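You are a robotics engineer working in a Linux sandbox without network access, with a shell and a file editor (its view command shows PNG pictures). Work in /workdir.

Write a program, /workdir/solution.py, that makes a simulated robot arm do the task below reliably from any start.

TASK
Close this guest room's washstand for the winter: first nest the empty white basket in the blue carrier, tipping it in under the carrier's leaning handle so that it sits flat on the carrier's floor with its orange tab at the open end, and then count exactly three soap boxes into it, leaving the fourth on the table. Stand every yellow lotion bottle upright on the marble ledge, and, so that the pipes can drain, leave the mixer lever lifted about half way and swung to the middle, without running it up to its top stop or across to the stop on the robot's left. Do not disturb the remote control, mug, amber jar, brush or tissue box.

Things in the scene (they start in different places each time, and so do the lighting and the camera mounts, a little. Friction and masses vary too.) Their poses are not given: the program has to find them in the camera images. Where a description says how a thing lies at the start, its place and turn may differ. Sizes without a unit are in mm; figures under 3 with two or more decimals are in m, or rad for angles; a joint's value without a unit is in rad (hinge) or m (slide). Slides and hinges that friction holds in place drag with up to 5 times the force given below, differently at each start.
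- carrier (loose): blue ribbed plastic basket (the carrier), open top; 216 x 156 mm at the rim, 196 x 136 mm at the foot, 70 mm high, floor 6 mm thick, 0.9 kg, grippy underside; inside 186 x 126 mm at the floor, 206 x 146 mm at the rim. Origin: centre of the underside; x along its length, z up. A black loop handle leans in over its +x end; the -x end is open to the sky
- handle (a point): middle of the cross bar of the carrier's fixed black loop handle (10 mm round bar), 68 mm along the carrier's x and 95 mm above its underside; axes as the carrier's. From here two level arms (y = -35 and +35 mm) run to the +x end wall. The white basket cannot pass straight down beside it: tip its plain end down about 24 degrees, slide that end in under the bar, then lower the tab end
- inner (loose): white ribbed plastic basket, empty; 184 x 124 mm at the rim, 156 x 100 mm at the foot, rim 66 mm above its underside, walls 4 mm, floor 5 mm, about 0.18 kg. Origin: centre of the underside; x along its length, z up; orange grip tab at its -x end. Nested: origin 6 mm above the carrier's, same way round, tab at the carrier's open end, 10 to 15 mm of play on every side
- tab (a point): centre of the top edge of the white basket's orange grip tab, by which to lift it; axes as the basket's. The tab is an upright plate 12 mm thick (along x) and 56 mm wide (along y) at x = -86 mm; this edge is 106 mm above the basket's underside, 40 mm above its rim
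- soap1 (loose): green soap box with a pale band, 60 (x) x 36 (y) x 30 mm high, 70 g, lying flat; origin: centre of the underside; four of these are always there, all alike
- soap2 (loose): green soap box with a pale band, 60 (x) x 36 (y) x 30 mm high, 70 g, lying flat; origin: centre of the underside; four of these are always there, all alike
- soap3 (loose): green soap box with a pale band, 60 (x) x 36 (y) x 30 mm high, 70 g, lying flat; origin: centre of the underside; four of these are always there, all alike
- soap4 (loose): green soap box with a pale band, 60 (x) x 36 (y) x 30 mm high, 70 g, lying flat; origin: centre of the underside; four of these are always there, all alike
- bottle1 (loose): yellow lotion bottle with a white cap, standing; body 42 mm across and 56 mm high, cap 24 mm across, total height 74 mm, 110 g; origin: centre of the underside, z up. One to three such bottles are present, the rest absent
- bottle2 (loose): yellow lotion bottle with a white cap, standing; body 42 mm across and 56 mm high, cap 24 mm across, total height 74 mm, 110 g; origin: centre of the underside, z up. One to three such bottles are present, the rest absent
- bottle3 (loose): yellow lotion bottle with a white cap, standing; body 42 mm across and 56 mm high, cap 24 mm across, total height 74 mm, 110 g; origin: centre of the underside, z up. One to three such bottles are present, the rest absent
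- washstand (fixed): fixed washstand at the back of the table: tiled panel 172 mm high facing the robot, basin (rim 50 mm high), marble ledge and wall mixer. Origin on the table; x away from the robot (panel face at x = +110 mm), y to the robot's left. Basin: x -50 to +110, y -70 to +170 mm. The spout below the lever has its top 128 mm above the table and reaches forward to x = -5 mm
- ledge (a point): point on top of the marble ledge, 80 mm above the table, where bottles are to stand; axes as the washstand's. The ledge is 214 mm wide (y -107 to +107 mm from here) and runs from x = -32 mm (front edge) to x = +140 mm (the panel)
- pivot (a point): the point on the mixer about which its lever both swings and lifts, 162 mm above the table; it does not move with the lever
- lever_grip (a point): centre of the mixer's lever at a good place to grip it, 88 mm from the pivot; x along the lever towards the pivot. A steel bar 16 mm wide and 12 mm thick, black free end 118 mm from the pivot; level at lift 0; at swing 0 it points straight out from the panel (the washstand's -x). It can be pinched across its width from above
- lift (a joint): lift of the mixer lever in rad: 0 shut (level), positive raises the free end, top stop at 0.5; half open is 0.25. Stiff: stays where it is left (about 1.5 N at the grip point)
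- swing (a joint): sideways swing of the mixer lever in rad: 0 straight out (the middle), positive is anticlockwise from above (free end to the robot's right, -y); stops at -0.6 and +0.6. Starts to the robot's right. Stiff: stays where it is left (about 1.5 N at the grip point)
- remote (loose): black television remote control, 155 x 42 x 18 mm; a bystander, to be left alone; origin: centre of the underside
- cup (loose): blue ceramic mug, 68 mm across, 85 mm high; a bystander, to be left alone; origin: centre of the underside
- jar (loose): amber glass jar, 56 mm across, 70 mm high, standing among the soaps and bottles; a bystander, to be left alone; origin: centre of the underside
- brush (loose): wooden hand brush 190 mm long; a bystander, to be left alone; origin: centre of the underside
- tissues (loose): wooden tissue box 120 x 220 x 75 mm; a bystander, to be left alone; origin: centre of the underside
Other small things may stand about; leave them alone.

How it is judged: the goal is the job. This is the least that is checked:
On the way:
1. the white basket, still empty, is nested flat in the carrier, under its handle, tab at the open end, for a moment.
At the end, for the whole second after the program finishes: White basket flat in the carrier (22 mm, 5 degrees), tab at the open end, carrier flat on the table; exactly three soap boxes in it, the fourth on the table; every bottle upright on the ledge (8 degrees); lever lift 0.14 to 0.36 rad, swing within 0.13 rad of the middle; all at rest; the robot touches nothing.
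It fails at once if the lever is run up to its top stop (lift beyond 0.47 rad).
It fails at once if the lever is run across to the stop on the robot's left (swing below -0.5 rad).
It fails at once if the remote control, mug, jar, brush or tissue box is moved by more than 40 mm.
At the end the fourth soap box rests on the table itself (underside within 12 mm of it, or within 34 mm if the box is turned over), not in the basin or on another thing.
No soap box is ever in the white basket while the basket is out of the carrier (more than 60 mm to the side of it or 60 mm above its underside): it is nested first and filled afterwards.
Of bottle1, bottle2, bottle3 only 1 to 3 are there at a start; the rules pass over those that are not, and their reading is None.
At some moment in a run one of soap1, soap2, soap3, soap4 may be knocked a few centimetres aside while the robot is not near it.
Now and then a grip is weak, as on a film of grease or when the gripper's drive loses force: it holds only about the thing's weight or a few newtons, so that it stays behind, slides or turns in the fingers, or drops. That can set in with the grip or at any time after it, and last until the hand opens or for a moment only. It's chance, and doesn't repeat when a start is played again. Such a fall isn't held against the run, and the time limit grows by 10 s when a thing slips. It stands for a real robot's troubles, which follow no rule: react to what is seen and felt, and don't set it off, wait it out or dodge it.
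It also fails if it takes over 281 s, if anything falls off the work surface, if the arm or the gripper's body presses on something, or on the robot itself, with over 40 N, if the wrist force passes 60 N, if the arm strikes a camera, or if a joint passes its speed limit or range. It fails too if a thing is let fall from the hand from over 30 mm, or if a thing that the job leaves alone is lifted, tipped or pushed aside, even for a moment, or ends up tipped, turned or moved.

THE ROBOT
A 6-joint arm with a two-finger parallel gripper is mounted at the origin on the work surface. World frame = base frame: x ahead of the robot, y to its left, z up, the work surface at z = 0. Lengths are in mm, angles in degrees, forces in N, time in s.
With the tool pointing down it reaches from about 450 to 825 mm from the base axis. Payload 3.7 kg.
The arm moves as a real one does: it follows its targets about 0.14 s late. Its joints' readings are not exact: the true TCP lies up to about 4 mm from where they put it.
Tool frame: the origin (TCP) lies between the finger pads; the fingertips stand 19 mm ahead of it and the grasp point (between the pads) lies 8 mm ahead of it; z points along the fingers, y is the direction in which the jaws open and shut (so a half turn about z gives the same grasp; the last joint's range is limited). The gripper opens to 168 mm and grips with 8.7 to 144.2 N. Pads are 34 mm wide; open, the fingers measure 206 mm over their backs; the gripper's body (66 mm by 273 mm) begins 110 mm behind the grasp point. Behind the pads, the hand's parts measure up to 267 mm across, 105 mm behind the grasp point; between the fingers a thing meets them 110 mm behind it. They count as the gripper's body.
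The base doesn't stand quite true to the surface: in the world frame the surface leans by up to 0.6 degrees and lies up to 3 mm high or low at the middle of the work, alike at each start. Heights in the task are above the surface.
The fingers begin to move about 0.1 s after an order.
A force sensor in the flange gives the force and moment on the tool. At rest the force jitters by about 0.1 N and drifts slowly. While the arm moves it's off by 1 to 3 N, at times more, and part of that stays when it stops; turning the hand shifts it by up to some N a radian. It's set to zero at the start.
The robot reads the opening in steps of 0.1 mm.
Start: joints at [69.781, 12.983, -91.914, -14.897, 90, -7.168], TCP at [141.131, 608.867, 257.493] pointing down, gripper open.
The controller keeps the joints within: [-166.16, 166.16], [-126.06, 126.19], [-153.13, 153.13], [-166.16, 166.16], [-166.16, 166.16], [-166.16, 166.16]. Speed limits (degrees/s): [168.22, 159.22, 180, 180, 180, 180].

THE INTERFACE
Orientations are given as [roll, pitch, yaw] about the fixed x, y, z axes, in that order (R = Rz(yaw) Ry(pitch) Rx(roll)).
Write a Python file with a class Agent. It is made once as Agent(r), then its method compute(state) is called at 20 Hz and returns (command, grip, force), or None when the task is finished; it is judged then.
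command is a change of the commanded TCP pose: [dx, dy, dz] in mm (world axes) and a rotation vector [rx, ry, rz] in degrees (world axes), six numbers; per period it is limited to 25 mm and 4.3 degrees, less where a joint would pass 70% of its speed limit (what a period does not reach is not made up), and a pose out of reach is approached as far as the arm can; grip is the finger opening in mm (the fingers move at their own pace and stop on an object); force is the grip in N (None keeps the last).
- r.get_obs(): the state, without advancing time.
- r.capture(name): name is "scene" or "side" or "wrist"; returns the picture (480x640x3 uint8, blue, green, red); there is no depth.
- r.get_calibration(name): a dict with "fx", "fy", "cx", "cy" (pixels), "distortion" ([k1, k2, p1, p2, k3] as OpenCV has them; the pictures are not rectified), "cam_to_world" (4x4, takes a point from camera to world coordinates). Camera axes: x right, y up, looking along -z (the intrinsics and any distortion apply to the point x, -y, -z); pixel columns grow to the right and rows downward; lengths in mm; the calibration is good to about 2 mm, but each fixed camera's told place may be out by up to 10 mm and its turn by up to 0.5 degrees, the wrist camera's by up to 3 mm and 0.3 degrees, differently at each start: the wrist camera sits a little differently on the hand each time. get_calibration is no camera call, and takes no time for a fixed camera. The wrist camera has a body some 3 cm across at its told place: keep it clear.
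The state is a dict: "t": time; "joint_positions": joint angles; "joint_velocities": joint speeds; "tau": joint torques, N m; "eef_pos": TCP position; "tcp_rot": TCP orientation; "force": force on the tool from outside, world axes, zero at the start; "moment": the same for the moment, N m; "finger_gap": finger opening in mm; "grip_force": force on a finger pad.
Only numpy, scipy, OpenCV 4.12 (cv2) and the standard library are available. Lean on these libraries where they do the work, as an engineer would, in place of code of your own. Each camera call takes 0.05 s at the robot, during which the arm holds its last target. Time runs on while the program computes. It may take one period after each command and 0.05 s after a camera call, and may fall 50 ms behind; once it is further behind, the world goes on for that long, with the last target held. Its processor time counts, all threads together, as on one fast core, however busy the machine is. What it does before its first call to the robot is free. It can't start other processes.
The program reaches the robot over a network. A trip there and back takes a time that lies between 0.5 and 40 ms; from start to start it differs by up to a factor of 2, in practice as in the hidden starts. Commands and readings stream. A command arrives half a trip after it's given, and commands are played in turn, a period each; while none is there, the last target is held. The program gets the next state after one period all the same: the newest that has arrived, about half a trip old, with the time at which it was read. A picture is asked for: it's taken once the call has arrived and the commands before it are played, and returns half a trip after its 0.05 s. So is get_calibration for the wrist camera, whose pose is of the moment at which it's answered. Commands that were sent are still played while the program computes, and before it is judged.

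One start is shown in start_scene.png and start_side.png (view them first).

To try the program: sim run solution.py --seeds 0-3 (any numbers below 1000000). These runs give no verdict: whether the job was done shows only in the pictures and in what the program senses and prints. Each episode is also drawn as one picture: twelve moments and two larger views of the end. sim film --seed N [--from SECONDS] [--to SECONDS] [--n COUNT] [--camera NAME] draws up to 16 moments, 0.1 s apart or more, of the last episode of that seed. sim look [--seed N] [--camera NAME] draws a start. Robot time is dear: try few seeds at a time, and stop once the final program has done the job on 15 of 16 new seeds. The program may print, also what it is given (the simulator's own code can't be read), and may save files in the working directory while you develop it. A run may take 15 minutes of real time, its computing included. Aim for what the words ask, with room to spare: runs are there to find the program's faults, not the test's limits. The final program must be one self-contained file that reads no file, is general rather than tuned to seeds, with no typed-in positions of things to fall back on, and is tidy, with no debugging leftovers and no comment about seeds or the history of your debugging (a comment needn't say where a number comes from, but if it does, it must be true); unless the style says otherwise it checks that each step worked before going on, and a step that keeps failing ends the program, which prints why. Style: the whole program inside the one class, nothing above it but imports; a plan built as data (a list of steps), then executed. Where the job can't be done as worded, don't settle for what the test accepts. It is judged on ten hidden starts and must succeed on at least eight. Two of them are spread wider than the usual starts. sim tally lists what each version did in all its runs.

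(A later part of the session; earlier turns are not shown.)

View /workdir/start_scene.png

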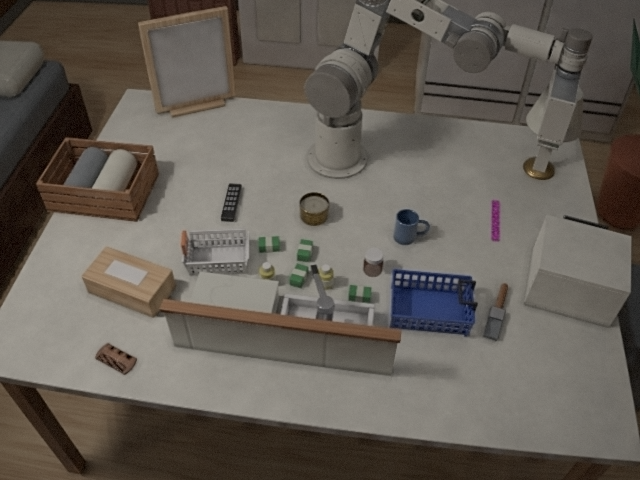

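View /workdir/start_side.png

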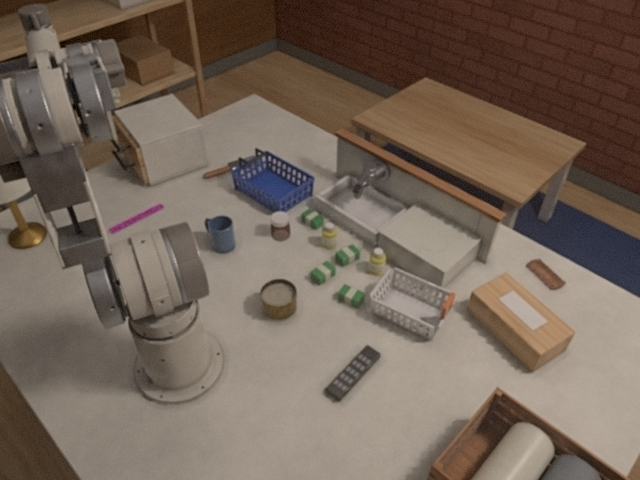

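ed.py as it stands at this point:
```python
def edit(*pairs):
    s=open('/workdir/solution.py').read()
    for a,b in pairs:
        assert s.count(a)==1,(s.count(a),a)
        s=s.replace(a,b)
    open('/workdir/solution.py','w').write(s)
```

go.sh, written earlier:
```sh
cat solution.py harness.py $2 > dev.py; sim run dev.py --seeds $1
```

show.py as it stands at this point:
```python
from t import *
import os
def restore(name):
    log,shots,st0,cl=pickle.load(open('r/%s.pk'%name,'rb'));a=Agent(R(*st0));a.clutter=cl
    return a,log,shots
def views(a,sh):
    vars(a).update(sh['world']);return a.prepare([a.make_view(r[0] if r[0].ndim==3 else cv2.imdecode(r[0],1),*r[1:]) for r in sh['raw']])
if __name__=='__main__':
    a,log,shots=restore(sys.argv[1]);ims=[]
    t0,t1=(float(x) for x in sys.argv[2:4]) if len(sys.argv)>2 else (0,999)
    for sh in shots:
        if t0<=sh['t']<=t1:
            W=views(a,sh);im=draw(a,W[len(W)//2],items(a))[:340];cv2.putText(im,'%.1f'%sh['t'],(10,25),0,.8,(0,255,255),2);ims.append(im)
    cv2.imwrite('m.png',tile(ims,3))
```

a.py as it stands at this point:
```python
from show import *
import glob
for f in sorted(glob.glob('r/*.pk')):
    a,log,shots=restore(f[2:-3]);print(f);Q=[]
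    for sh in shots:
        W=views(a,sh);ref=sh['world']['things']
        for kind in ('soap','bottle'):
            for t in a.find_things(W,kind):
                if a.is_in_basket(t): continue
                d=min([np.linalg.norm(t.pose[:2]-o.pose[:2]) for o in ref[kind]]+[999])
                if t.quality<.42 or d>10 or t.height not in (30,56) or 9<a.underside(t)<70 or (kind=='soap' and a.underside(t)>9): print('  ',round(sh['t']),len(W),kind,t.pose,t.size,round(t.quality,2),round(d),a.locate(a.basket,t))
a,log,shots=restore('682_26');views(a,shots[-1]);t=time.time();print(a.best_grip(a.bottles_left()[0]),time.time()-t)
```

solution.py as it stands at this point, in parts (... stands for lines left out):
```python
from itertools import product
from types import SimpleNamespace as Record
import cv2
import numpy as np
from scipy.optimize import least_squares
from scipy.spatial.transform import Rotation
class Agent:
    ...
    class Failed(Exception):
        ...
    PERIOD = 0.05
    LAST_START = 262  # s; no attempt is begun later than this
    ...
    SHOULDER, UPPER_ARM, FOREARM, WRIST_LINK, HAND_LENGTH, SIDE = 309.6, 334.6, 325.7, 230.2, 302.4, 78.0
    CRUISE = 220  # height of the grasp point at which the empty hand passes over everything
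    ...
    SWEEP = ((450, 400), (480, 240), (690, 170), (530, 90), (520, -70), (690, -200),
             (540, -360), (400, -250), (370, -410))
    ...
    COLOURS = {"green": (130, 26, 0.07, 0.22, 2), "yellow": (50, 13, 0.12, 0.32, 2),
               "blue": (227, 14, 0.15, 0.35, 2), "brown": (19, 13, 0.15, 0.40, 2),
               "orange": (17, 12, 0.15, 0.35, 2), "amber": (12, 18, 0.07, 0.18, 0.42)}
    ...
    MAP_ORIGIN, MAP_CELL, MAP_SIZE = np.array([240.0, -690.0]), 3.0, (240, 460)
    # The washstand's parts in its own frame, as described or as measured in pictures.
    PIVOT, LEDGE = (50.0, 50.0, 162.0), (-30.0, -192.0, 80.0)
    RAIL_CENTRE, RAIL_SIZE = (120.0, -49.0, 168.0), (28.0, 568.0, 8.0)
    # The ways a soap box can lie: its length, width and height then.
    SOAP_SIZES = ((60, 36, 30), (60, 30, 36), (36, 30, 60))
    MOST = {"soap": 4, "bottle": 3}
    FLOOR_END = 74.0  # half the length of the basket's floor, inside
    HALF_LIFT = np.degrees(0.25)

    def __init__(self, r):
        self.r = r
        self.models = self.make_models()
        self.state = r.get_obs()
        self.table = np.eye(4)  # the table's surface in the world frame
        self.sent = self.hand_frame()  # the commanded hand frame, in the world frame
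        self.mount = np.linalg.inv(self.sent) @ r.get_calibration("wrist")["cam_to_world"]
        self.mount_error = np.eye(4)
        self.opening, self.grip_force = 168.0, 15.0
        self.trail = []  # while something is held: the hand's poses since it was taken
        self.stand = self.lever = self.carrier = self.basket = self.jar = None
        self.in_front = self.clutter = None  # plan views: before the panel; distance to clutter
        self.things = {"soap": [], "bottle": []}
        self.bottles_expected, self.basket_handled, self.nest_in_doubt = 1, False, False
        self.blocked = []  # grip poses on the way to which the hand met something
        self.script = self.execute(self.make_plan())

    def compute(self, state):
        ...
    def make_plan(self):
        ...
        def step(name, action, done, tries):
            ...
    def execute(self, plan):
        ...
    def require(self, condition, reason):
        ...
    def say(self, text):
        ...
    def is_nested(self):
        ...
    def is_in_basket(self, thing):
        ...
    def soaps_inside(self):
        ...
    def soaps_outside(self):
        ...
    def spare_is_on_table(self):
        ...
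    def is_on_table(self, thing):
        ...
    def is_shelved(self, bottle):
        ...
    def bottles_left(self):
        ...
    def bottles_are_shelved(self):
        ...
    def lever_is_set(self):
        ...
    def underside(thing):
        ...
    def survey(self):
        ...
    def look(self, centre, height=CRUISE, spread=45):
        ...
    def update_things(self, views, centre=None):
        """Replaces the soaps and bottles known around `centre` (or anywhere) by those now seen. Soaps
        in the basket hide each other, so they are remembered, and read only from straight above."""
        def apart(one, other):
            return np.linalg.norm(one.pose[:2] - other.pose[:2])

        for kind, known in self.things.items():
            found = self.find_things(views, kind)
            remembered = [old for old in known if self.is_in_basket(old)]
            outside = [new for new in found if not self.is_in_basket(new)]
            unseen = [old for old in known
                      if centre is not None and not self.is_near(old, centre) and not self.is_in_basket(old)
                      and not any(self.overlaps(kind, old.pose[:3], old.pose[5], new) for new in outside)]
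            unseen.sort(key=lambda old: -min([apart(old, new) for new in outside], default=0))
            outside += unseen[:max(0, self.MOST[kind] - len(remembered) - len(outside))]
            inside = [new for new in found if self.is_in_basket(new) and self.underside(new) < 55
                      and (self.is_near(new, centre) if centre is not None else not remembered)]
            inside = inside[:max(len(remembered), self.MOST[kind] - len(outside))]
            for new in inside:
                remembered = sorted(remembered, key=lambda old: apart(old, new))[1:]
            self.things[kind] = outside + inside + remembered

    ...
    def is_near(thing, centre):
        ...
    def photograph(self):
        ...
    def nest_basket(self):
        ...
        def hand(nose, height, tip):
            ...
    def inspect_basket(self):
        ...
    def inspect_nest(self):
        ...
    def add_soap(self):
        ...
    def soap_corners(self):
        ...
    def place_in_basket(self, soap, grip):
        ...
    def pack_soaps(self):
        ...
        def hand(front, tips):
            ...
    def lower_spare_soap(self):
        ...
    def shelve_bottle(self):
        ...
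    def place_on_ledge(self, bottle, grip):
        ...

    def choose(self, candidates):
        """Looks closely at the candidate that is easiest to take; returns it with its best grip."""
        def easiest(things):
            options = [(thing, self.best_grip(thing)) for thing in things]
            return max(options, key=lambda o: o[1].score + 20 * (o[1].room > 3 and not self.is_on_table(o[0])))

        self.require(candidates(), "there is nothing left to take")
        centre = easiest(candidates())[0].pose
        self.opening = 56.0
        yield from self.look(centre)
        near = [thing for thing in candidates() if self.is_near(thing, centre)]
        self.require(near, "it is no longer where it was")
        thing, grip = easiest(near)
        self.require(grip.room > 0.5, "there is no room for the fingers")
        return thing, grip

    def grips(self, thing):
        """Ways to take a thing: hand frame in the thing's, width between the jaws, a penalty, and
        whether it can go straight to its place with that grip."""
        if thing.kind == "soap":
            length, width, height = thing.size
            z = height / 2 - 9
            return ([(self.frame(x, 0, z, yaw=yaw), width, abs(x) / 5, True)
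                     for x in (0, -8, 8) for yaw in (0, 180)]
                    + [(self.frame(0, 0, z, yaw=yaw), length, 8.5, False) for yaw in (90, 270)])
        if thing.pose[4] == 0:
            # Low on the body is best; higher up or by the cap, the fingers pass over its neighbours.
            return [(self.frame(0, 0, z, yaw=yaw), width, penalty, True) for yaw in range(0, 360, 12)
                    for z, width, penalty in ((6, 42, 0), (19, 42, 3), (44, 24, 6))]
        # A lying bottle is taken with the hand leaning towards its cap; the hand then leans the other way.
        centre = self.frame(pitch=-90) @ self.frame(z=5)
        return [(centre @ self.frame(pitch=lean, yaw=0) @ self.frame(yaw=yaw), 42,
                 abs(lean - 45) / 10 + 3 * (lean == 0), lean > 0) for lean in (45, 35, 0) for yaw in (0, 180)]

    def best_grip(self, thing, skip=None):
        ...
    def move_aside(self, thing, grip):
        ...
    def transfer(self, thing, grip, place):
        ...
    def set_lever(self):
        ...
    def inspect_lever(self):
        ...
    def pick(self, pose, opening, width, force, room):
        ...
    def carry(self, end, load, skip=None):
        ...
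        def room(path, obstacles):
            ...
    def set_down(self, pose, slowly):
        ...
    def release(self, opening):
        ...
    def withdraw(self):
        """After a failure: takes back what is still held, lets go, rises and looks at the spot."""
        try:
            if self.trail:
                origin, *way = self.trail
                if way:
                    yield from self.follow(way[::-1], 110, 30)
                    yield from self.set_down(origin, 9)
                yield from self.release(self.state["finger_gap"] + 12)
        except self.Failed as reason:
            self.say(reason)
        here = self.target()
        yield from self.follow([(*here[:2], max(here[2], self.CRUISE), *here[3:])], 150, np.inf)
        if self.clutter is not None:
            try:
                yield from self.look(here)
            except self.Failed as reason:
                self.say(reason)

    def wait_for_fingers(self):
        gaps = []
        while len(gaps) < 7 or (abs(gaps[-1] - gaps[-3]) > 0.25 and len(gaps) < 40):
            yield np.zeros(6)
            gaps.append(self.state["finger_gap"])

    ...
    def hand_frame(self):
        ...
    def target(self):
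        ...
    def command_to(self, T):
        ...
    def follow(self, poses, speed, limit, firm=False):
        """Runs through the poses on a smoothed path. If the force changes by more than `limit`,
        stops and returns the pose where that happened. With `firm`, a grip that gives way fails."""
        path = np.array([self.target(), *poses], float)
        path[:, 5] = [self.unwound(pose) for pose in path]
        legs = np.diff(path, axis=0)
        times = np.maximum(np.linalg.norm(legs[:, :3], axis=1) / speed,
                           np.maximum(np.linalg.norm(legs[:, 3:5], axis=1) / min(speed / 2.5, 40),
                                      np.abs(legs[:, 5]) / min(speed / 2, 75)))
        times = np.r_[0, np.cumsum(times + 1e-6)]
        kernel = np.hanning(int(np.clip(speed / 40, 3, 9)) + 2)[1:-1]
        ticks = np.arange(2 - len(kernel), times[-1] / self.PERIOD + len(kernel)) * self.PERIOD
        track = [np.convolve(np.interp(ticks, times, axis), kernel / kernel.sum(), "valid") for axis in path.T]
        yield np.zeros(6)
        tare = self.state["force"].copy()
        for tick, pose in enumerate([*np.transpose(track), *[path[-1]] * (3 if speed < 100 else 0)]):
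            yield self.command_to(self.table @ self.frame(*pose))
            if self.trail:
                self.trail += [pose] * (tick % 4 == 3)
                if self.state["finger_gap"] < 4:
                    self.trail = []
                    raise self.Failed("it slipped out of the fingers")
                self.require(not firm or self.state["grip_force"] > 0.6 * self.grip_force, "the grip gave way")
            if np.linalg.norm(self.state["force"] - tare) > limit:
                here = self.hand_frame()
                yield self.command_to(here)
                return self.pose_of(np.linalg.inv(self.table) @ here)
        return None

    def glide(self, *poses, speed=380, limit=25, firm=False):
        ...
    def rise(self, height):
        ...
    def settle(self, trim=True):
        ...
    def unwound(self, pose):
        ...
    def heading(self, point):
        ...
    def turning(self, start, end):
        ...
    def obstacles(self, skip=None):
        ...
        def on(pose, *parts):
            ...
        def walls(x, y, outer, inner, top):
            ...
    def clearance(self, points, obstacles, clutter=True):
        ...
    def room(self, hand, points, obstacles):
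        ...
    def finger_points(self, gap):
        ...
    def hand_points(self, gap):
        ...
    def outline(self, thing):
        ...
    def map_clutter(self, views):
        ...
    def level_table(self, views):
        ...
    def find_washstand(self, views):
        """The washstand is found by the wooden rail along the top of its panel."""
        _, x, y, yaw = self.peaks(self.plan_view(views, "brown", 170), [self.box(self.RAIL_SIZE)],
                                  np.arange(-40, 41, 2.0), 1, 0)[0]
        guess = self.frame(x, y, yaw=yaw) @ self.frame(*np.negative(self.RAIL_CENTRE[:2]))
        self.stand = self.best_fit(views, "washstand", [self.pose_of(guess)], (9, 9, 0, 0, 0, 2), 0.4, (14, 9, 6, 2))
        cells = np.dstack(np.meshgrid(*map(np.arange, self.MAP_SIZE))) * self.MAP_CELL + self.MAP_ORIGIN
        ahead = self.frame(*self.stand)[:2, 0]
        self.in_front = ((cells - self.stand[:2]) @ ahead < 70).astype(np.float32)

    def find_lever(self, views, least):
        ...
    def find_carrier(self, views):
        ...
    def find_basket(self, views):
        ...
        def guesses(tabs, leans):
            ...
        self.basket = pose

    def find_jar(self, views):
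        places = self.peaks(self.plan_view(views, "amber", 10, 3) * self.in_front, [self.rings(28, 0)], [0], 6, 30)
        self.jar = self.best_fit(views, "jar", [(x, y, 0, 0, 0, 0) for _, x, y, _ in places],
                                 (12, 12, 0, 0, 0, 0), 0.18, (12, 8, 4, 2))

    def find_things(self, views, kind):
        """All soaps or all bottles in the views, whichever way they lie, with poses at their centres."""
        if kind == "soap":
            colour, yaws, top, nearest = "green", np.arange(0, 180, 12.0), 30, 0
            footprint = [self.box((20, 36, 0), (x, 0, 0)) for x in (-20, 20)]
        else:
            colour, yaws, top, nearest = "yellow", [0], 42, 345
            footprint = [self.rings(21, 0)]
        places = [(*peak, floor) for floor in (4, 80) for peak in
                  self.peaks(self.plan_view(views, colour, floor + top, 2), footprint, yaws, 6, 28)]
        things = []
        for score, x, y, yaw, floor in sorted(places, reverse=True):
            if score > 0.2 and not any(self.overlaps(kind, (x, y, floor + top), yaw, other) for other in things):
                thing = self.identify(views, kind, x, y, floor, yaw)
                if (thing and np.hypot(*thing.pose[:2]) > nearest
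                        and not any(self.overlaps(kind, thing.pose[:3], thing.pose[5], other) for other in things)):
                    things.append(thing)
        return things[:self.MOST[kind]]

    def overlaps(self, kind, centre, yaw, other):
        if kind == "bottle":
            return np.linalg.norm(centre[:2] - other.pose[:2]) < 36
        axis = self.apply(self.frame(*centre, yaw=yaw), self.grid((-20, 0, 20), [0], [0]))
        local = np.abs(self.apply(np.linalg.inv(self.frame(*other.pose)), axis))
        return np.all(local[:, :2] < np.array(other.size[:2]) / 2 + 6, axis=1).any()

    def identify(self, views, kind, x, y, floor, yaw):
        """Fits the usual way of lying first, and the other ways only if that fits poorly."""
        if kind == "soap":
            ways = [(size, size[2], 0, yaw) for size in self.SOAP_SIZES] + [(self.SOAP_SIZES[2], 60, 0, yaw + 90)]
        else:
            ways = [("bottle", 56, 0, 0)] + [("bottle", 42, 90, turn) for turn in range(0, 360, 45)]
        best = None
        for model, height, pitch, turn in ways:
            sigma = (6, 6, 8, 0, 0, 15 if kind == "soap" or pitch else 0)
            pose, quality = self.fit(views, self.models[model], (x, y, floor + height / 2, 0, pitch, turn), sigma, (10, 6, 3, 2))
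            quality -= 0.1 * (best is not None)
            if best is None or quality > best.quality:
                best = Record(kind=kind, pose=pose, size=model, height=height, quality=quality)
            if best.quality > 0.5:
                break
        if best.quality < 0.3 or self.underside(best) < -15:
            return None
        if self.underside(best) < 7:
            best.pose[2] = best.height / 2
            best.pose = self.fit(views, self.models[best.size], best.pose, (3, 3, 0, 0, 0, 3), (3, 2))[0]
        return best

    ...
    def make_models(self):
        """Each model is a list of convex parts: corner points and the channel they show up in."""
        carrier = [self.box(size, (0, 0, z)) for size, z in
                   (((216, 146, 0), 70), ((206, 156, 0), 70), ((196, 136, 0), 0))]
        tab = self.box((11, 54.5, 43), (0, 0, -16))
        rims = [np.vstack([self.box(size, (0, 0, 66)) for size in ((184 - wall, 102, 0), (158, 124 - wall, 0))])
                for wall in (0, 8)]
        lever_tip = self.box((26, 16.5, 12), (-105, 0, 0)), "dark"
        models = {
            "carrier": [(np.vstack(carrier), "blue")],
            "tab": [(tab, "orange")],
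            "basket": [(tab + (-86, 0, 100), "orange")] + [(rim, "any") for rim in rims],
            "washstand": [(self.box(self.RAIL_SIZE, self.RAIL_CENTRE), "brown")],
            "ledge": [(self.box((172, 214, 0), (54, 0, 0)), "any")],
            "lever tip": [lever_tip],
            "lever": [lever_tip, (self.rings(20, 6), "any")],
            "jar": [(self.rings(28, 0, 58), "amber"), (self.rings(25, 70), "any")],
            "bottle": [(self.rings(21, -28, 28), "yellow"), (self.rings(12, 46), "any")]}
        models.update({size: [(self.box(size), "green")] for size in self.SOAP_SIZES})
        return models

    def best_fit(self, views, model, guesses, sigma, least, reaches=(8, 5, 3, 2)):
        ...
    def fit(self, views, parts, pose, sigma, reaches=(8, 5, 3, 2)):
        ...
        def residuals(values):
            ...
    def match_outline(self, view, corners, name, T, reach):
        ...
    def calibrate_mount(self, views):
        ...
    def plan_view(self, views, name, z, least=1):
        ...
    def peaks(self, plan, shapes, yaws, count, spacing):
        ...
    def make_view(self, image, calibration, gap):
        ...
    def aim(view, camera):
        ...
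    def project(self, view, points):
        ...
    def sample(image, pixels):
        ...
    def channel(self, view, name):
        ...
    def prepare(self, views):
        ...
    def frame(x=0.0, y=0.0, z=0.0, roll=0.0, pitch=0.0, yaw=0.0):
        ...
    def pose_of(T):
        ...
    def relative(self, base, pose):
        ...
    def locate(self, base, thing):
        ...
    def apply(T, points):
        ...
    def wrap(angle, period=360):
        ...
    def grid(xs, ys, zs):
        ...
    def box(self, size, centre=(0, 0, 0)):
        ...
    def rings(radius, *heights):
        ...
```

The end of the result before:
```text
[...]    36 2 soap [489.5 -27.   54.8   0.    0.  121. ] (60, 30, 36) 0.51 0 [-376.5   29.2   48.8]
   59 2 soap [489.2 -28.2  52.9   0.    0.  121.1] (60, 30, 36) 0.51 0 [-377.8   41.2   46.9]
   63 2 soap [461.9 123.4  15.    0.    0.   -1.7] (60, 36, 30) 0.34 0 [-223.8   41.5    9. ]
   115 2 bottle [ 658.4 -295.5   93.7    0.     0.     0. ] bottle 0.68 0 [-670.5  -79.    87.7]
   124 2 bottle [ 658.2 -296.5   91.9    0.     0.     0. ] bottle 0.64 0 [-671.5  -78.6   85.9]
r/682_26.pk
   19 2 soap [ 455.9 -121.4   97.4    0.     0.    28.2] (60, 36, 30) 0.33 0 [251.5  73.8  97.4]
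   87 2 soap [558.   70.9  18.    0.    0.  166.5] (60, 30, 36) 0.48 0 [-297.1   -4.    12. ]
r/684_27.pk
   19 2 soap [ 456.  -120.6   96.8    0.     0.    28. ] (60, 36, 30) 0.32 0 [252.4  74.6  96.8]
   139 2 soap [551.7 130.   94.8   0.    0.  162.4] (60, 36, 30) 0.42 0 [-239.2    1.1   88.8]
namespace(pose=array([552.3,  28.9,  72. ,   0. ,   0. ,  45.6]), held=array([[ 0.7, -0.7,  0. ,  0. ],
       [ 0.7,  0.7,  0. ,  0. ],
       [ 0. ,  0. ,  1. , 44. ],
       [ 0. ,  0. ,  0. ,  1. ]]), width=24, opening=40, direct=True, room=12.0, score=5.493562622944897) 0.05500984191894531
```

```bash
cd /workdir; python3 - <<'E'
from ed import edit
s=open('solution.py').read()
def sec(a,b): return s[s.index(a):s.index(b)]
edit(
("            found = self.find_things(views, kind)\n","            found = self.find_things(views, kind, 1 if centre is None else 2)\n"),
(sec("    def find_things","    def overlaps"),
'''    def find_things(self, views, kind, least_views=1):
        """All soaps or all bottles in the views, whichever way they lie, with poses at their centres."""
        if kind == "soap":
            colour, yaws, top, nearest = "green", np.arange(0, 180, 12.0), 30, 0
            footprint = [self.box((20, 36, 0), (x, 0, 0)) for x in (-20, 20)]
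        else:
            colour, yaws, top, nearest = "yellow", [0], 42, 345
            footprint = [self.rings(21, 0)]
        places = [(*peak, floor) for floor, where in ((4, 1 - self.on_ledge), (80, self.on_ledge)) for peak in
                  self.peaks(self.plan_view(views, colour, floor + top, 1.5) * where, footprint, yaws, 6, 28)]
        things = []
        for score, x, y, yaw, floor in sorted(places, reverse=True):
            if score < 0.2 or any(self.overlaps(kind, (x, y, floor), yaw, other) for other in things):
                continue
            middle = self.box((30, 30, 0), (x, y, floor + top))[None]
            showing = [view for view in views if self.sample(view.valid, self.project(view, middle)).all()]
            thing = self.identify(showing, kind, x, y, floor, yaw) if len(showing) >= least_views else None
            if (thing and np.hypot(*thing.pose[:2]) > nearest
                    and not any(self.overlaps(kind, thing.pose[:3], thing.pose[5], other) for other in things)):
                things.append(thing)
        return things[:self.MOST[kind]]

'''),
("sigma = (6, 6, 8, 0, 0, 15 if","sigma = (6, 6, 8 if len(views) > 1 else 0, 0, 0, 15 if"),
("        if best.quality < 0.3 or self.underside(best) < -15:","        if best.quality < 0.3 or not -22 < self.underside(best) - floor < 70:"),
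("""        if self.underside(best) < 7:
            best.pose[2] = best.height / 2
""","""        if floor == 80 or self.underside(best) < 7:
            best.pose[2] = (80 if floor == 80 else 0) + best.height / 2
"""),
("""        ahead = self.frame(*self.stand)[:2, 0]
        self.in_front = ((cells - self.stand[:2]) @ ahead < 70).astype(np.float32)
""","""        x, y = np.moveaxis((cells - self.stand[:2]) @ self.frame(*self.stand)[:2, :2], 2, 0)
        self.in_front = (x < 70).astype(np.float32)
        self.on_ledge = ((np.abs(x - 24) < 94) & (np.abs(y - self.LEDGE[1]) < 115)).astype(np.float32)
"""),
("        self.in_front = self.clutter = None  # plan views: before the panel; distance to clutter","        self.in_front = self.on_ledge = self.clutter = None  # maps of the table"),
)
h=open('show.py').read()
h=h.replace("    return a,log,shots","    a.find_washstand(views(a,shots[0]))\n    return a,log,shots")
open('show.py','w').write(h)
E
sed -i 's/a.find_things(W,kind)/a.find_things(W,kind,1 if len(W)>2 else 2)/; $d' a.py; python3 a.py
cat > inj.py <<'E'
class Agent(Agent):
    """Test only: opens the fingers in mid-carry, once per kind."""
    dropped=()
    def carry(s,end,load,skip=None):
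        kind='basket' if skip is not None else 'bottle' if len(load)==72 else 'soap'
        g=super().carry(end,load,skip);p0=s.target()
        arm=kind in KINDS and kind not in s.dropped;n=0
        for c in g:
            if arm and np.linalg.norm(s.target()[:2]-p0[:2])>FRAC*np.linalg.norm(end[:2]-p0[:2]):
                s.dropped+=(kind,);arm=False;s.opening=s.state['finger_gap']+8;n=4;s.say('   INJECT '+kind)
            if n:
                n-=1
                if n==0: s.opening=0.
            yield c
KINDS=('basket','soap','bottle');FRAC=.5
E
bash go.sh 22 inj.py
```

```text
r/655_77.pk
   199 8 bottle [ 647.5 -114.2  108.     0.     0.    -0.1] bottle 0.42 0 [-393.2 -232.   102. ]
r/663_92.pk
   119 2 soap [ 489.4 -237.9   15.     0.     0.   104. ] (60, 36, 30) 0.38 36 [-637.5 -199.7    9. ]
   135 2 soap [ 490.  -239.9   15.     0.     0.   103. ] (60, 36, 30) 0.37 30 [-639.4 -200.7    9. ]
   147 2 soap [ 486.5 -234.3   15.     0.     0.   109.1] (60, 36, 30) 0.43 38 [-634.6 -196.     9. ]
r/665_-49.pk
r/665_-50.pk
   135 2 soap [508.8 -53.   15.    0.    0.   52. ] (60, 36, 30) 0.4 40 [-465.4  -96.4    9. ]
r/669_-2.pk
r/669_-3.pk
   119 2 soap [541.5  68.6  15.    0.    0.  119.4] (60, 36, 30) 0.4 40 [-249.1  -34.2    9. ]
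r/669_-9.pk
   174 2 soap [441.7  81.8  15.    0.    0.  126.9] (60, 36, 30) 0.32 39 [-225.1   48.8    8.6]
   183 2 soap [440.5  81.5  15.    0.    0.  124.7] (60, 36, 30) 0.33 39 [-225.5   49.9    8.6]
r/669_11.pk
   116 2 soap [459.3 -29.9  15.    0.    0.   35. ] (60, 36, 30) 0.36 40 [-349.5   49.9    9. ]
r/672_-4.pk
r/673_-3.pk
   19 2 soap [ 403.9 -163.1   15.     0.     0.    67. ] (60, 36, 30) 0.34 40 [ 191.1 -109.1   15. ]
   36 2 soap [448.   54.8  15.    0.    0.   88.7] (60, 36, 30) 0.44 40 [-272.1   49.6    9. ]
   125 2 soap [562.7 -52.4  15.    0.    0.  162.1] (60, 36, 30) 0.33 40 [-386.5  -61.9    9. ]
   135 2 soap [562.3 -52.1  15.    0.    0.  162.8] (60, 36, 30) 0.33 40 [-386.2  -61.6    9. ]
r/679_-34.pk
   63 2 soap [420.2 126.   15.    0.    0.   -2. ] (60, 36, 30) 0.68 42 [-213.9   82.1    9. ]
   115 2 soap [577.1 115.4  15.    0.    0.  157.4] (60, 36, 30) 0.39 40 [-251.7  -70.7    9. ]
   124 2 soap [576.9 115.4  15.    0.    0.  157.3] (60, 36, 30) 0.41 40 [-251.7  -70.6    9. ]
   180 2 soap [504.2 146.7  15.    0.    0.  157.7] (60, 36, 30) 0.35 40 [-209.3   -5.8    9. ]
r/682_26.pk
   60 2 soap [522.3  81.8  15.    0.    0.  -14.4] (60, 36, 30) 0.44 38 [-284.4   31.4    9. ]
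   82 2 soap [522.2  82.3  15.    0.    0.  164.2] (60, 36, 30) 0.38 39 [-285.4   31.7    9. ]
r/684_27.pk
seed 22: ran (278.33 s, 30.56 s of it while the program computed)
  peaks (forces smoothed over 0.04 s; joint_speed as a share of its limit): {'wrist_N': 29.87, 'joint_speed': 0.45}
  printed:
      13.0 s  survey the table: done
      24.4 s     INJECT basket
      24.8 s  nest the basket: it slipped out of the fingers
      46.1 s  nest the basket: done
      69.9 s     INJECT soap
      70.5 s  count soap 1 into the basket: it slipped out of the fingers
      93.8 s  count soap 1 into the basket: done
     117.7 s  count soap 2 into the basket: done
     137.6 s  count soap 3 into the basket: done
     147.8 s     INJECT bottle
     148.5 s  stand the bottles on the ledge: it slipped out of the fingers
     164.4 s  stand the bottles on the ledge: there is nothing left to take
     181.1 s  stand the bottles on the ledge: there is nothing left to take
     202.9 s  stand the bottles on the ledge: it is no longer where it was
     223.6 s  stand the bottles on the ledge: it is no longer where it was
     239.1 s  stand the bottles on the ledge: there is nothing left to take
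     255.8 s  stand the bottles on the ledge: there is nothing left to take
     272.3 s  stand the bottles on the ledge: there is nothing left to take
     276.6 s  stopping: cannot stand the bottles on the ledge, time is up
    END stand [668.8  11.    0.    0.    0.   -3.8] carrier [470.9 317.6   0.    0.    0.   95.8] jar [551.9 -46.7   0.    0.    0.    0. ]
    END basket [ 4.9 -0.8  6.   0.   0.  -0. ] lever -0.4 22.3
    END in [array([-32.3,  -3.3,  17.8,   1.2]), array([ 28.3,  -2.1,  26.7, -90.2]), array([ 58.1,  -2.9,  28.8, -89.8])] out [array([549.8, 158.7,  15. ])] bottles []
    DUMP r/668_10.pk
seed 22 drawn, picture: /workdir/pics/film_30_22.png
1 run
```

```bash
cd /workdir; python3 show.py 668_10 147 225; sim film --seed 22 --from 147 --to 162 --n 8 --camera side
```

View /workdir/m.png

```text
picture: /workdir/pics/part_0_22.png
```

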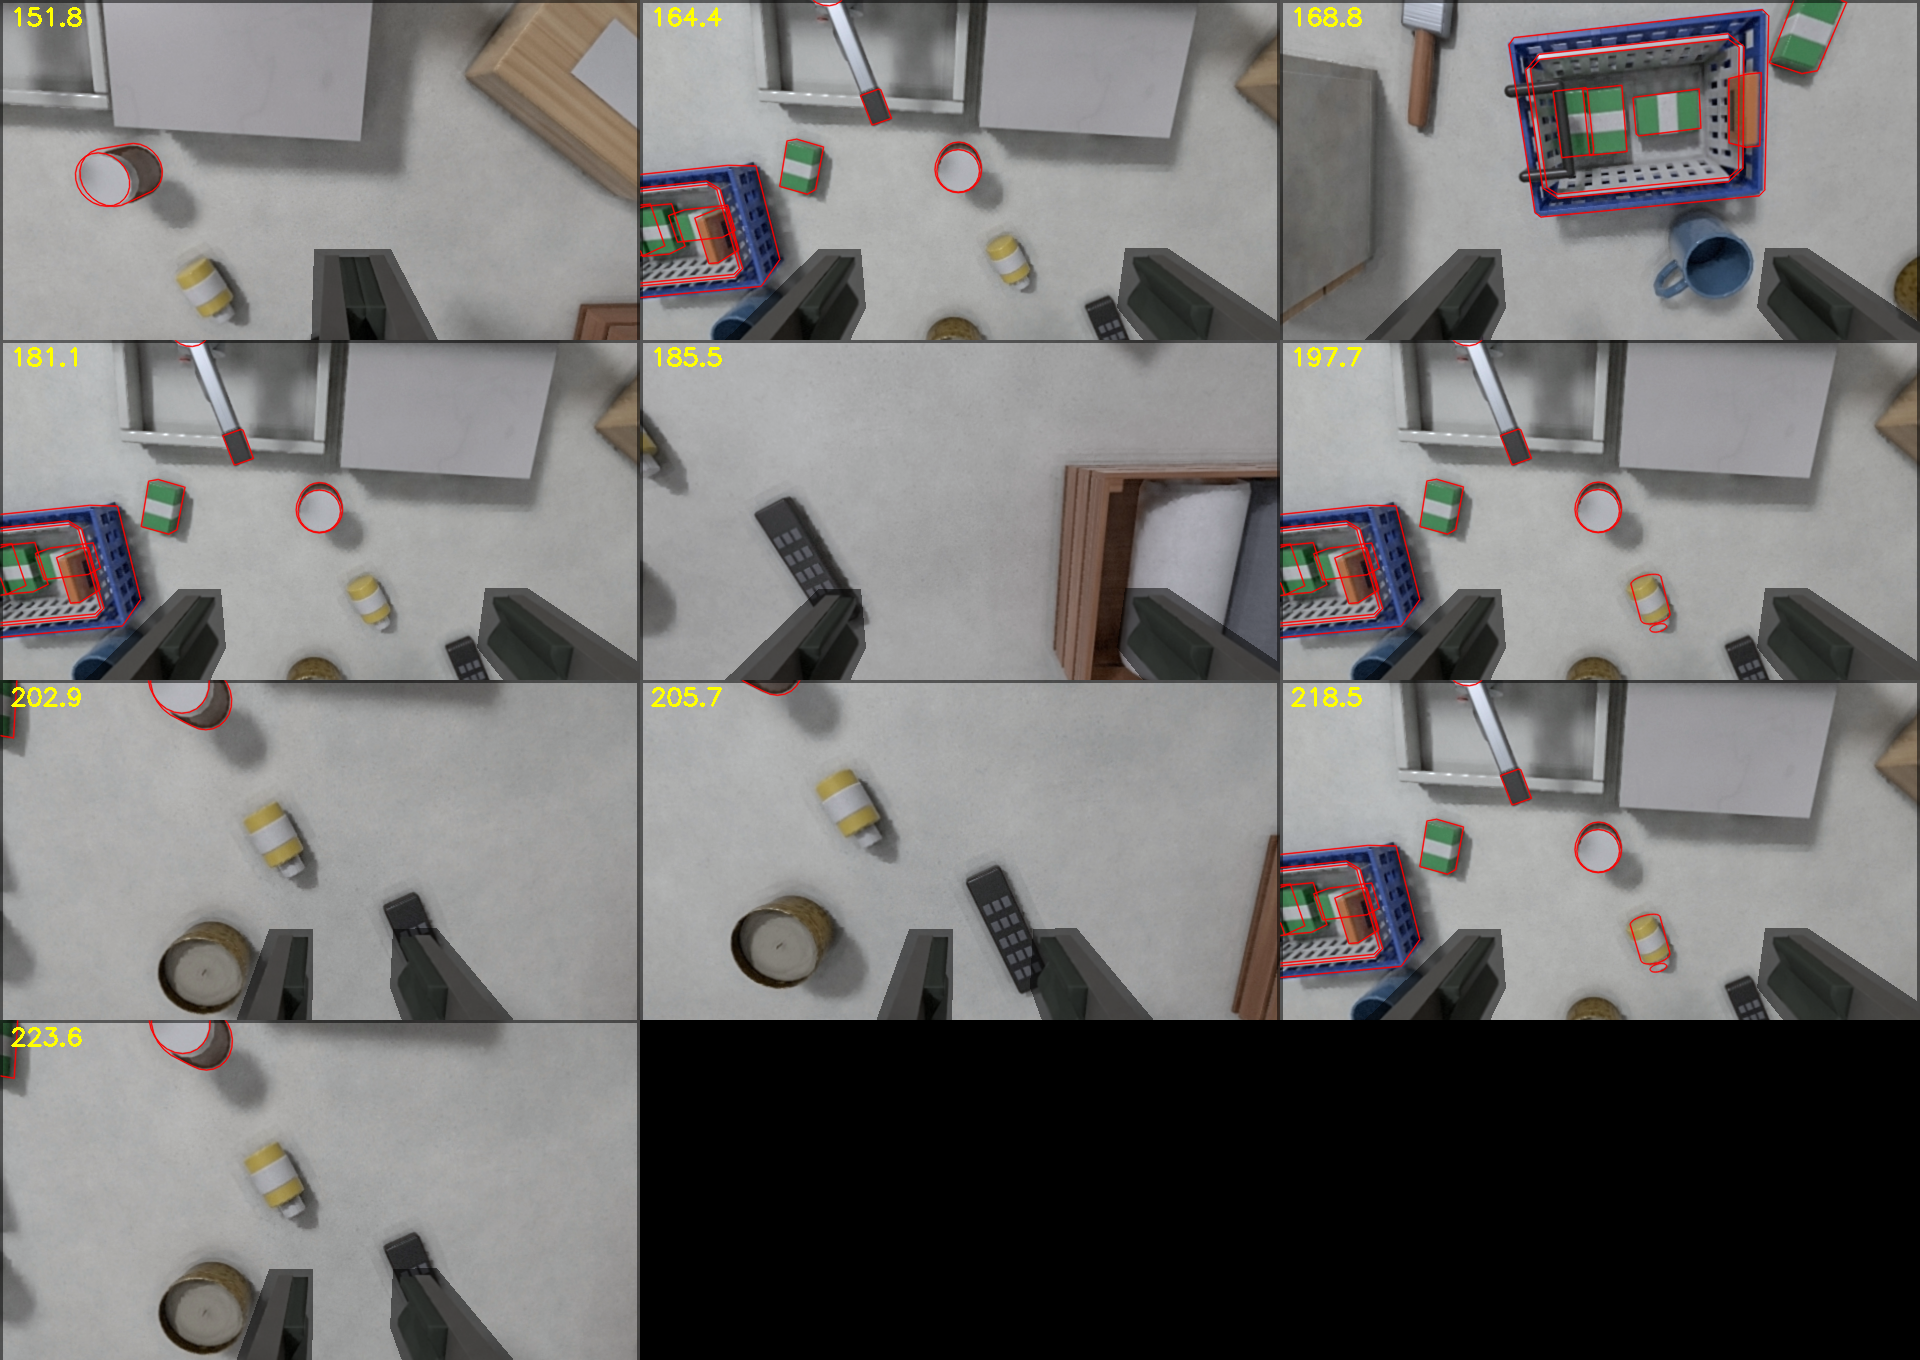

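```bash
cd /workdir; python3 - <<'E'
from ed import edit
s=open('solution.py').read()
def sec(a,b): return s[s.index(a):s.index(b)]
edit(
("self.find_things(views, kind, 1 if centre is None else 2)","self.find_things(views, kind)"),
("""                      if centre is not None and not self.is_near(old, centre) and not self.is_in_basket(old)
""","""                      if centre is not None and not self.is_in_basket(old)
                      and not (self.is_near(old, centre) and self.showing(views, old.pose[:3]))
"""),
(sec("    def find_things","    def overlaps"),
'''    def find_things(self, views, kind):
        """All soaps or all bottles in the views, whichever way they lie, with poses at their centres."""
        turns = np.arange(0, 180, 12.0)
        if kind == "soap":
            colour, nearest = "green", 0
            footprints = [([self.box((20, 36, 0), (x, 0, 0)) for x in (-20, 20)], turns, 30, False)]
        else:
            colour, nearest = "yellow", self.NEAREST_BOTTLE
            footprints = [([self.rings(21, 0)], [0], 42, False),
                          ([self.box((16, 42, 0), (x, 0, 0)) for x in (-20, 20)], turns, 28, True)]
        places = [(*peak, floor, top, lying) for shapes, yaws, top, lying in footprints
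                  for floor, where in ((4, 1 - self.on_ledge), (80, self.on_ledge)) for peak in
                  self.peaks(self.plan_view(views, colour, floor + top, 1.5) * where, shapes, yaws, 6, 28)]
        things = []
        for score, x, y, yaw, floor, top, lying in sorted(places, reverse=True):
            showing = self.showing(views, (x, y, floor + top))
            if (score > 0.2 and showing and np.hypot(x, y) > nearest
                    and not any(self.overlaps(kind, (x, y, floor), yaw, other) for other in things)):
                thing = self.identify(showing, kind, (x, y, floor, 0, 90 * lying, yaw))
                if (thing and np.hypot(*thing.pose[:2]) > nearest
                        and not any(self.overlaps(kind, thing.pose[:3], thing.pose[5], other) for other in things)):
                    things.append(thing)
        return things[:self.MOST[kind]]

    def showing(self, views, point):
        """The views that show the surroundings of a point; of a stereo pair, both or none."""
        around = self.apply(self.frame(*point), self.rings(48 if len(views) == 2 else 22, 0))[None]
        showing = [view for view in views if self.sample(view.valid, self.project(view, around)).all()]
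        return [] if len(views) == 2 and len(showing) < 2 else showing

'''),
(sec("    def identify","        if best.quality < 0.3"),
'''    def identify(self, views, kind, guess):
        """Fits the likeliest way of lying first, and the other ways only if that fits poorly."""
        x, y, floor, _, lying, yaw = guess
        if kind == "soap":
            ways = [(size, size[2], yaw) for size in self.SOAP_SIZES] + [(self.SOAP_SIZES[2], 60, yaw + 90)]
        else:
            ways = [("lying bottle", 42, yaw + turn) for turn in (0, 180)] if lying else [("bottle", 56, 0)]
        best = None
        for model, height, turn in ways:
            sigma = (6, 6, 8 * (len(views) > 1), 0, 0, 10 * (model != "bottle"))
            pose, quality = self.fit(views, self.models[model], (x, y, floor + height / 2, 0, lying, turn),
                                     sigma, (10, 6, 3, 2))
            quality -= 0.1 * (kind == "soap" and best is not None)
            if best is None or quality > best.quality:
                best = Record(kind=kind, pose=pose, size=model, height=height, quality=quality)
            if kind == "soap" and best.quality > 0.5:
                break
'''),
("(3, 3, 0, 0, 0, 3), (3, 2))[0]",'(3, 3, 0, *sigma[3:]), (3, 2))[0]'),
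('''(self.rings(12, 46), "any")]}''','''(self.rings(12, 46), "any")],
            "lying bottle": [(self.rings(21, -28, 28), "yellow"), (self.rings(12, 28, 46), "any")]}'''),
("    HALF_LIFT =","    NEAREST_BOTTLE = 345  # yellow things nearer to the base are out of the arm's reach, and ignored\n    HALF_LIFT ="),
("""                if self.state["finger_gap"] < 4:
                    self.trail = []
""","""                if self.state["finger_gap"] < 4:
                    self.lost_at, self.trail = self.trail[max(-4, -len(self.trail))], []
"""),
(sec("        if self.clutter is not None:\n            try:","    def wait_for_fingers"),
'''        spot, self.lost_at = self.lost_at, None
        if spot is not None:
            self.nest_in_doubt |= np.linalg.norm(spot[:2] - self.carrier[:2]) < 150
            try:
                yield from self.look(spot, 290)
            except self.Failed as reason:
                self.say(reason)

'''),
("                yield from self.release(self.state[\"finger_gap\"] + 12)\n","                yield from self.release(self.state[\"finger_gap\"] + 12)\n                self.lost_at = origin\n"),
("        self.stand = self.lever","        self.lost_at = None  # where a thing has just left the hand other than as planned\n        self.stand = self.lever"),
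("        self.require(candidates(), \"there is nothing left to take\")","        self.require(candidates(), \"it is nowhere to be seen\")"),
)
E
sed -i 's/a.find_things(W,kind,1 if len(W)>2 else 2)/a.find_things(W,kind)/' a.py; python3 a.py; cat > b.py <<'E'
from show import *
a,log,shots=restore('668_10')
of=Agent.fit
def fit(s,V,parts,*A,**K):
    r=of(s,V,parts,*A,**K)
    if parts is s.models['lying bottle'] or parts is s.models['bottle']: print('     ',r[0],round(r[1],2))
    return r
Agent.fit=fit
for sh in shots:
  if 150<sh['t']<210:
    W=views(a,sh);print(sh['t'],len(W));B=a.find_things(W,'bottle')
    if B: b=B[0]
a.things['bottle']=[b];g=a.best_grip(b);print(g)
def fake(thing,grip,place):
    print('to',a.pose_of(place@grip.held));m=Record(**vars(thing));m.pose=np.r_[place[:3,3],0,90,np.degrees(np.arctan2(place[1,2],place[0,2]))];a.things['bottle']=[m]
    g=a.best_grip(m);print(m.pose,g);p=a.place_on_ledge(m,g);print(p is not None and a.pose_of(p@g.held));raise SystemExit(time.time()-t)
a.transfer=fake;t=time.time()
next(a.move_aside(b,g))
E
python3 b.py
```

```text
r/655_77.pk
   19 2 soap [ 417.7 -178.7   15.     0.     0.    29.1] (60, 36, 30) 0.38 40 [187.1  75.4  33. ]
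   50 2 soap [514.9 -15.6  15.    0.    0.    8.1] (60, 36, 30) 0.33 41 [-324.5  -80.7    9. ]
   52 2 soap [514.9 -15.8  15.    0.    0.    8.6] (60, 36, 30) 0.33 41 [-324.7  -80.8    9. ]
   61 2 soap [514.9 -15.5  15.    0.    0.    8.2] (60, 36, 30) 0.34 41 [-324.4  -80.7    9. ]
   63 2 soap [514.8 -15.7  15.    0.    0.    8.3] (60, 36, 30) 0.34 41 [-324.6  -80.7    9. ]
   157 2 bottle [578.8 -69.5  58.9   0.   90.  158.2] lying bottle 0.31 31 [-364.6 -154.4   52.9]
r/663_92.pk
   35 2 soap [456.6 176.2  15.    0.    0.   12.3] (60, 36, 30) 0.4 40 [-241.2  -74.5    9. ]
   38 2 soap [456.7  70.1  15.    0.    0.  156.9] (60, 36, 30) 0.35 39 [-344.5  -98.5    9. ]
r/665_-49.pk
   85 2 bottle [ 399.2 -148.6   38.7    0.    90.   251.1] lying bottle 0.33 20 [-570.3    8.3   32.7]
r/665_-50.pk
   40 2 bottle [507.9  75.7  39.2   0.   90.  103.6] lying bottle 0.35 16 [-334.6  -86.1   33.2]
   86 2 bottle [ 398.7 -149.5   37.9    0.    90.   250.5] lying bottle 0.32 19 [-569.6    6.7   31.9]
   97 2 bottle [ 398.7 -149.7   38.4    0.    90.   250.4] lying bottle 0.34 20 [-569.8    6.7   32.4]
   99 2 bottle [ 398.7 -149.7   38.1    0.    90.   250.2] lying bottle 0.34 19 [-569.8    6.7   32.1]
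   119 2 bottle [ 405.5 -146.1   48.3    0.    90.   241.2] lying bottle 0.41 25 [-565.7   -0.1   42.3]
   160 2 soap [556.3   6.5  15.    0.    0.   52.1] (60, 36, 30) 0.41 39 [-402.6 -139.4    9. ]
r/668_10.pk
   18 2 soap [394.  -71.9  15.    0.    0.   33.5] (60, 36, 30) 0.39 39 [218.3  43.3  15. ]
   27 2 soap [512.6 171.4  15.    0.    0.  163.3] (60, 36, 30) 0.4 38 [ 40.6 -81.8 -97. ]
   30 2 soap [ 438.4 -135.1   15.     0.     0.    41.8] (60, 36, 30) 0.41 0 [-148.8   27.6  -12.3]
   30 2 soap [512.9 171.4  15.    0.    0.  162.6] (60, 36, 30) 0.4 39 [ 123.8 -131.2  -13.6]
   30 2 soap [488.2  86.1  30.    0.    0.   35. ] (36, 30, 60) 0.36 0 [ 49.1 -83.2   1.8]
   64 2 soap [512.8 171.5  15.    0.    0.  162.5] (60, 36, 30) 0.4 38 [-151.7  -26.3    9. ]
   73 2 soap [514.1 170.7  15.    0.    0.  162.7] (60, 36, 30) 0.41 38 [-152.6  -27.5    9. ]
   73 2 soap [437.5  87.9  15.    0.    0.  176.1] (60, 36, 30) 0.31 39 [-227.4   56.9    9. ]
   141 2 soap [512.9 171.4  15.    0.    0.  163.7] (60, 36, 30) 0.41 0 [-155.1  -26.1    9. ]
   152 2 bottle [454.2 -95.8  21.    0.   90.   35.2] lying bottle 0.33 999 [-415.    59.4   15. ]
   152 2 bottle [ 420.2 -117.    21.     0.    90.    29.2] lying bottle 0.5 999 [-432.6   95.4   15. ]
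   164 9 bottle [ 421.3 -114.8   21.     0.    90.   208.1] lying bottle 0.62 999 [-430.3   92.8   15. ]
   181 9 bottle [ 421.6 -114.9   21.     0.    90.   208.4] lying bottle 0.64 999 [-430.5   92.7   15. ]
   198 9 bottle [ 421.4 -114.8   21.     0.    90.   208.6] lying bottle 0.62 4 [-430.2   93.    15. ]
   203 2 bottle [ 420.9 -114.4   21.     0.    90.   208.6] lying bottle 0.66 999 [-429.8   93.5   15. ]
   206 2 bottle [ 420.7 -114.2   21.     0.    90.   208.5] lying bottle 0.72 999 [-429.6   93.6   15. ]
   218 9 bottle [ 421.5 -114.9   21.     0.    90.   208.5] lying bottle 0.62 4 [-430.4   92.8   15. ]
   224 2 bottle [ 421.  -114.5   21.     0.    90.   208.6] lying bottle 0.67 999 [-430.    93.3   15. ]
   226 2 bottle [ 420.6 -114.1   21.     0.    90.   208.5] lying bottle 0.73 999 [-429.5   93.5   15. ]
   239 9 bottle [ 421.4 -114.9   21.     0.    90.   208.4] lying bottle 0.61 999 [-430.4   92.8   15. ]
   256 9 bottle [ 421.5 -114.8   21.     0.    90.   208.6] lying bottle 0.62 999 [-430.3   93.    15. ]
   272 9 bottle [ 421.4 -114.9   21.     0.    90.   208.7] lying bottle 0.62 999 [-430.3   93.1   15. ]
r/669_-2.pk
r/669_-3.pk
   40 2 bottle [402.1 145.9  36.1   0.   90.  102. ] lying bottle 0.39 14 [-182.8  111.3   30.1]
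   119 2 soap [541.6  68.6  15.    0.    0.  119.2] (60, 36, 30) 0.4 40 [-249.1  -34.3    9. ]
r/669_-9.pk
   17 2 soap [ 412.4 -233.4   15.     0.     0.    16. ] (60, 36, 30) 0.31 30 [176.6  99.7  24.8]
   83 2 bottle [513.9  84.9  57.8   0.   90.  267.2] lying bottle 0.36 32 [-212.3  -21.8   51.6]
   107 2 bottle [519.4  84.6  58.6   0.   90.  258.1] lying bottle 0.37 33 [-212.5  -27.5   52.5]
   155 2 soap [440.1  80.4  15.    0.    0.  123.3] (60, 36, 30) 0.46 39 [-226.7   50.2    8.6]
   158 2 soap [440.4  81.8  15.    0.    0.  123.9] (60, 36, 30) 0.37 39 [-225.2   50.     8.6]
r/669_11.pk
   18 2 soap [393.8 -71.9  15.    0.    0.   33.7] (60, 36, 30) 0.37 39 [218.1  42.7  15. ]
r/672_-4.pk
r/673_-3.pk
   36 2 soap [448.1  54.8  15.    0.    0.   88.5] (60, 36, 30) 0.44 40 [-272.1   49.5    9. ]
   85 2 bottle [ 493.6 -177.4   21.     0.    90.   275.8] lying bottle 0.33 12 [-509.5   11.    15. ]
r/679_-34.pk
   63 2 soap [420.2 126.2  15.    0.    0.   -2.5] (60, 36, 30) 0.68 42 [-213.7   82.1    9. ]
   82 2 soap [504.6 146.3  15.    0.    0.  158.2] (60, 36, 30) 0.35 39 [-208.7   -4.6    9. ]
r/682_26.pk
   126 2 soap [520.7  81.6  15.    0.    0.  164.7] (60, 36, 30) 0.39 39 [-286.    33.5    9. ]
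   132 2 soap [520.7  81.6  15.    0.    0.  164.9] (60, 36, 30) 0.39 39 [-286.1   33.5    9. ]
   137 2 soap [520.7  81.6  15.    0.    0.  164.8] (60, 36, 30) 0.4 39 [-286.    33.5    9. ]
   143 2 soap [520.7  81.5  15.    0.    0.  164.8] (60, 36, 30) 0.38 39 [-286.1   33.5    9. ]
   148 2 soap [520.7  81.6  15.    0.    0.  164.7] (60, 36, 30) 0.4 39 [-286.    33.5    9. ]
   153 2 soap [520.7  81.5  15.    0.    0.  165. ] (60, 36, 30) 0.38 39 [-286.2   33.5    9. ]
   159 2 soap [520.6  81.5  15.    0.    0.  164.9] (60, 36, 30) 0.38 39 [-286.2   33.6    9. ]
r/684_27.pk
   145 2 soap [521.   81.7  15.    0.    0.  164.6] (60, 36, 30) 0.39 39 [-287.    32.4    9. ]
151.8 2
      [453.2 -95.4  18.7   0.   90.   35.2] 0.33
      [447.7 -97.1  25.3   0.   90.  232.3] 0.25
      [454.2 -95.8  21.    0.   90.   35.2] 0.33
      [ 419.4 -116.3   19.3    0.    90.    30.4] 0.5
      [ 414.  -105.4   48.5    0.    90.   224.8] 0.1
      [ 420.2 -117.    21.     0.    90.    29.2] 0.51
164.45 9
      [ 421.1 -115.1   19.4    0.    90.    27.6] 0.45
      [ 421.3 -114.8   19.1    0.    90.   207.3] 0.62
      [ 421.3 -114.8   21.     0.    90.   208.1] 0.6
      [ 385.1 -134.6   21.9    0.    90.    29.6] 0.26
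      [ 384.8 -134.3   21.     0.    90.   208.4] 0.19
      [457.  -91.1  21.7   0.   90.   40.2] 0.18
      [456.5 -95.4  19.5   0.   90.  210.7] 0.25
168.8 2
181.1 9
      [ 421.3 -115.2   18.9    0.    90.    28.3] 0.46
      [ 421.4 -115.    18.9    0.    90.   207.6] 0.64
      [ 421.6 -114.9   21.     0.    90.   208.4] 0.58
      [ 385.4 -134.8   22.     0.    90.    29.1] 0.25
      [ 385.1 -134.9   20.5    0.    90.   209.3] 0.19
      [457.1 -91.3  21.6   0.   90.   39.4] 0.19
      [456.6 -95.3  20.4   0.   90.  210.3] 0.26
185.5 2
197.7167 9
      [ 421.1 -115.2   19.1    0.    90.    28. ] 0.46
      [ 421.3 -114.9   18.9    0.    90.   207.9] 0.62
      [ 421.4 -114.8   21.     0.    90.   208.6] 0.58
      [ 384.8 -134.3   21.5    0.    90.    28.2] 0.24
      [ 384.6 -134.3   20.9    0.    90.   207.9] 0.19
      [458.6 -98.8  19.4   0.   90.   17.8] 0.22
      [457.  -96.   20.1   0.   90.  206.8] 0.27
202.9 2
      [ 420.9 -114.4   20.2    0.    90.    28.7] 0.48
      [ 420.7 -114.5   18.5    0.    90.   208.7] 0.66
      [ 420.9 -114.4   21.     0.    90.   208.6] 0.63
      [456.6 -95.4  19.3   0.   90.   27.7] 0.29
      [ 459.1 -100.2   47.5    0.    90.   209.1] 0.26
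      [ 386.3 -127.1   22.     0.    90.     9.1] 0.19
      [ 382.9 -133.6   18.1    0.    90.   206.1] 0.22
205.6583 2
      [ 420.3 -113.8   19.4    0.    90.    27.7] 0.46
      [ 420.6 -113.6   18.1    0.    90.   208.7] 0.72
      [ 420.7 -114.2   21.     0.    90.   208.5] 0.72
      [ 388.9 -137.5   65.     0.    90.    21.3] 0.21
      [ 384.9 -132.3   19.2    0.    90.   208.2] 0.28
      [460.  -96.2  20.7   0.   90.   20.8] 0.18
      [457.3 -94.1  19.7   0.   90.  208.2] 0.26
namespace(pose=array([ 420.7, -114.2,   26. ,    0. ,    0. ,   28.5]), held=array([[-0., -0., -1., -5.],
       [ 0., -1.,  0.,  0.],
       [-1., -0.,  0.,  0.],
       [ 0.,  0.,  0.,  1.]]), width=42, opening=58, direct=False, room=12.0, score=4.1837084595520455)
to [ 450.7 -114.2   26.     0.     0.   118.5]
[ 450.7 -114.2   21.     0.    90.   -61.5] namespace(pose=array([ 450.7, -114.2,   26. ,    0. ,   35. ,  -61.5]), held=array([[ 0.6,  0. , -0.8, -5. ],
       [ 0. ,  1. ,  0. ,  0. ],
       [ 0.8,  0. ,  0.6,  0. ],
       [ 0. ,  0. ,  0. ,  1. ]]), width=42, opening=58, direct=True, room=11.690213770119584, score=10.006505310567539)
[ 629.6 -243.5  108.     0.   -55.    26.2]
0.013993501663208008
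```

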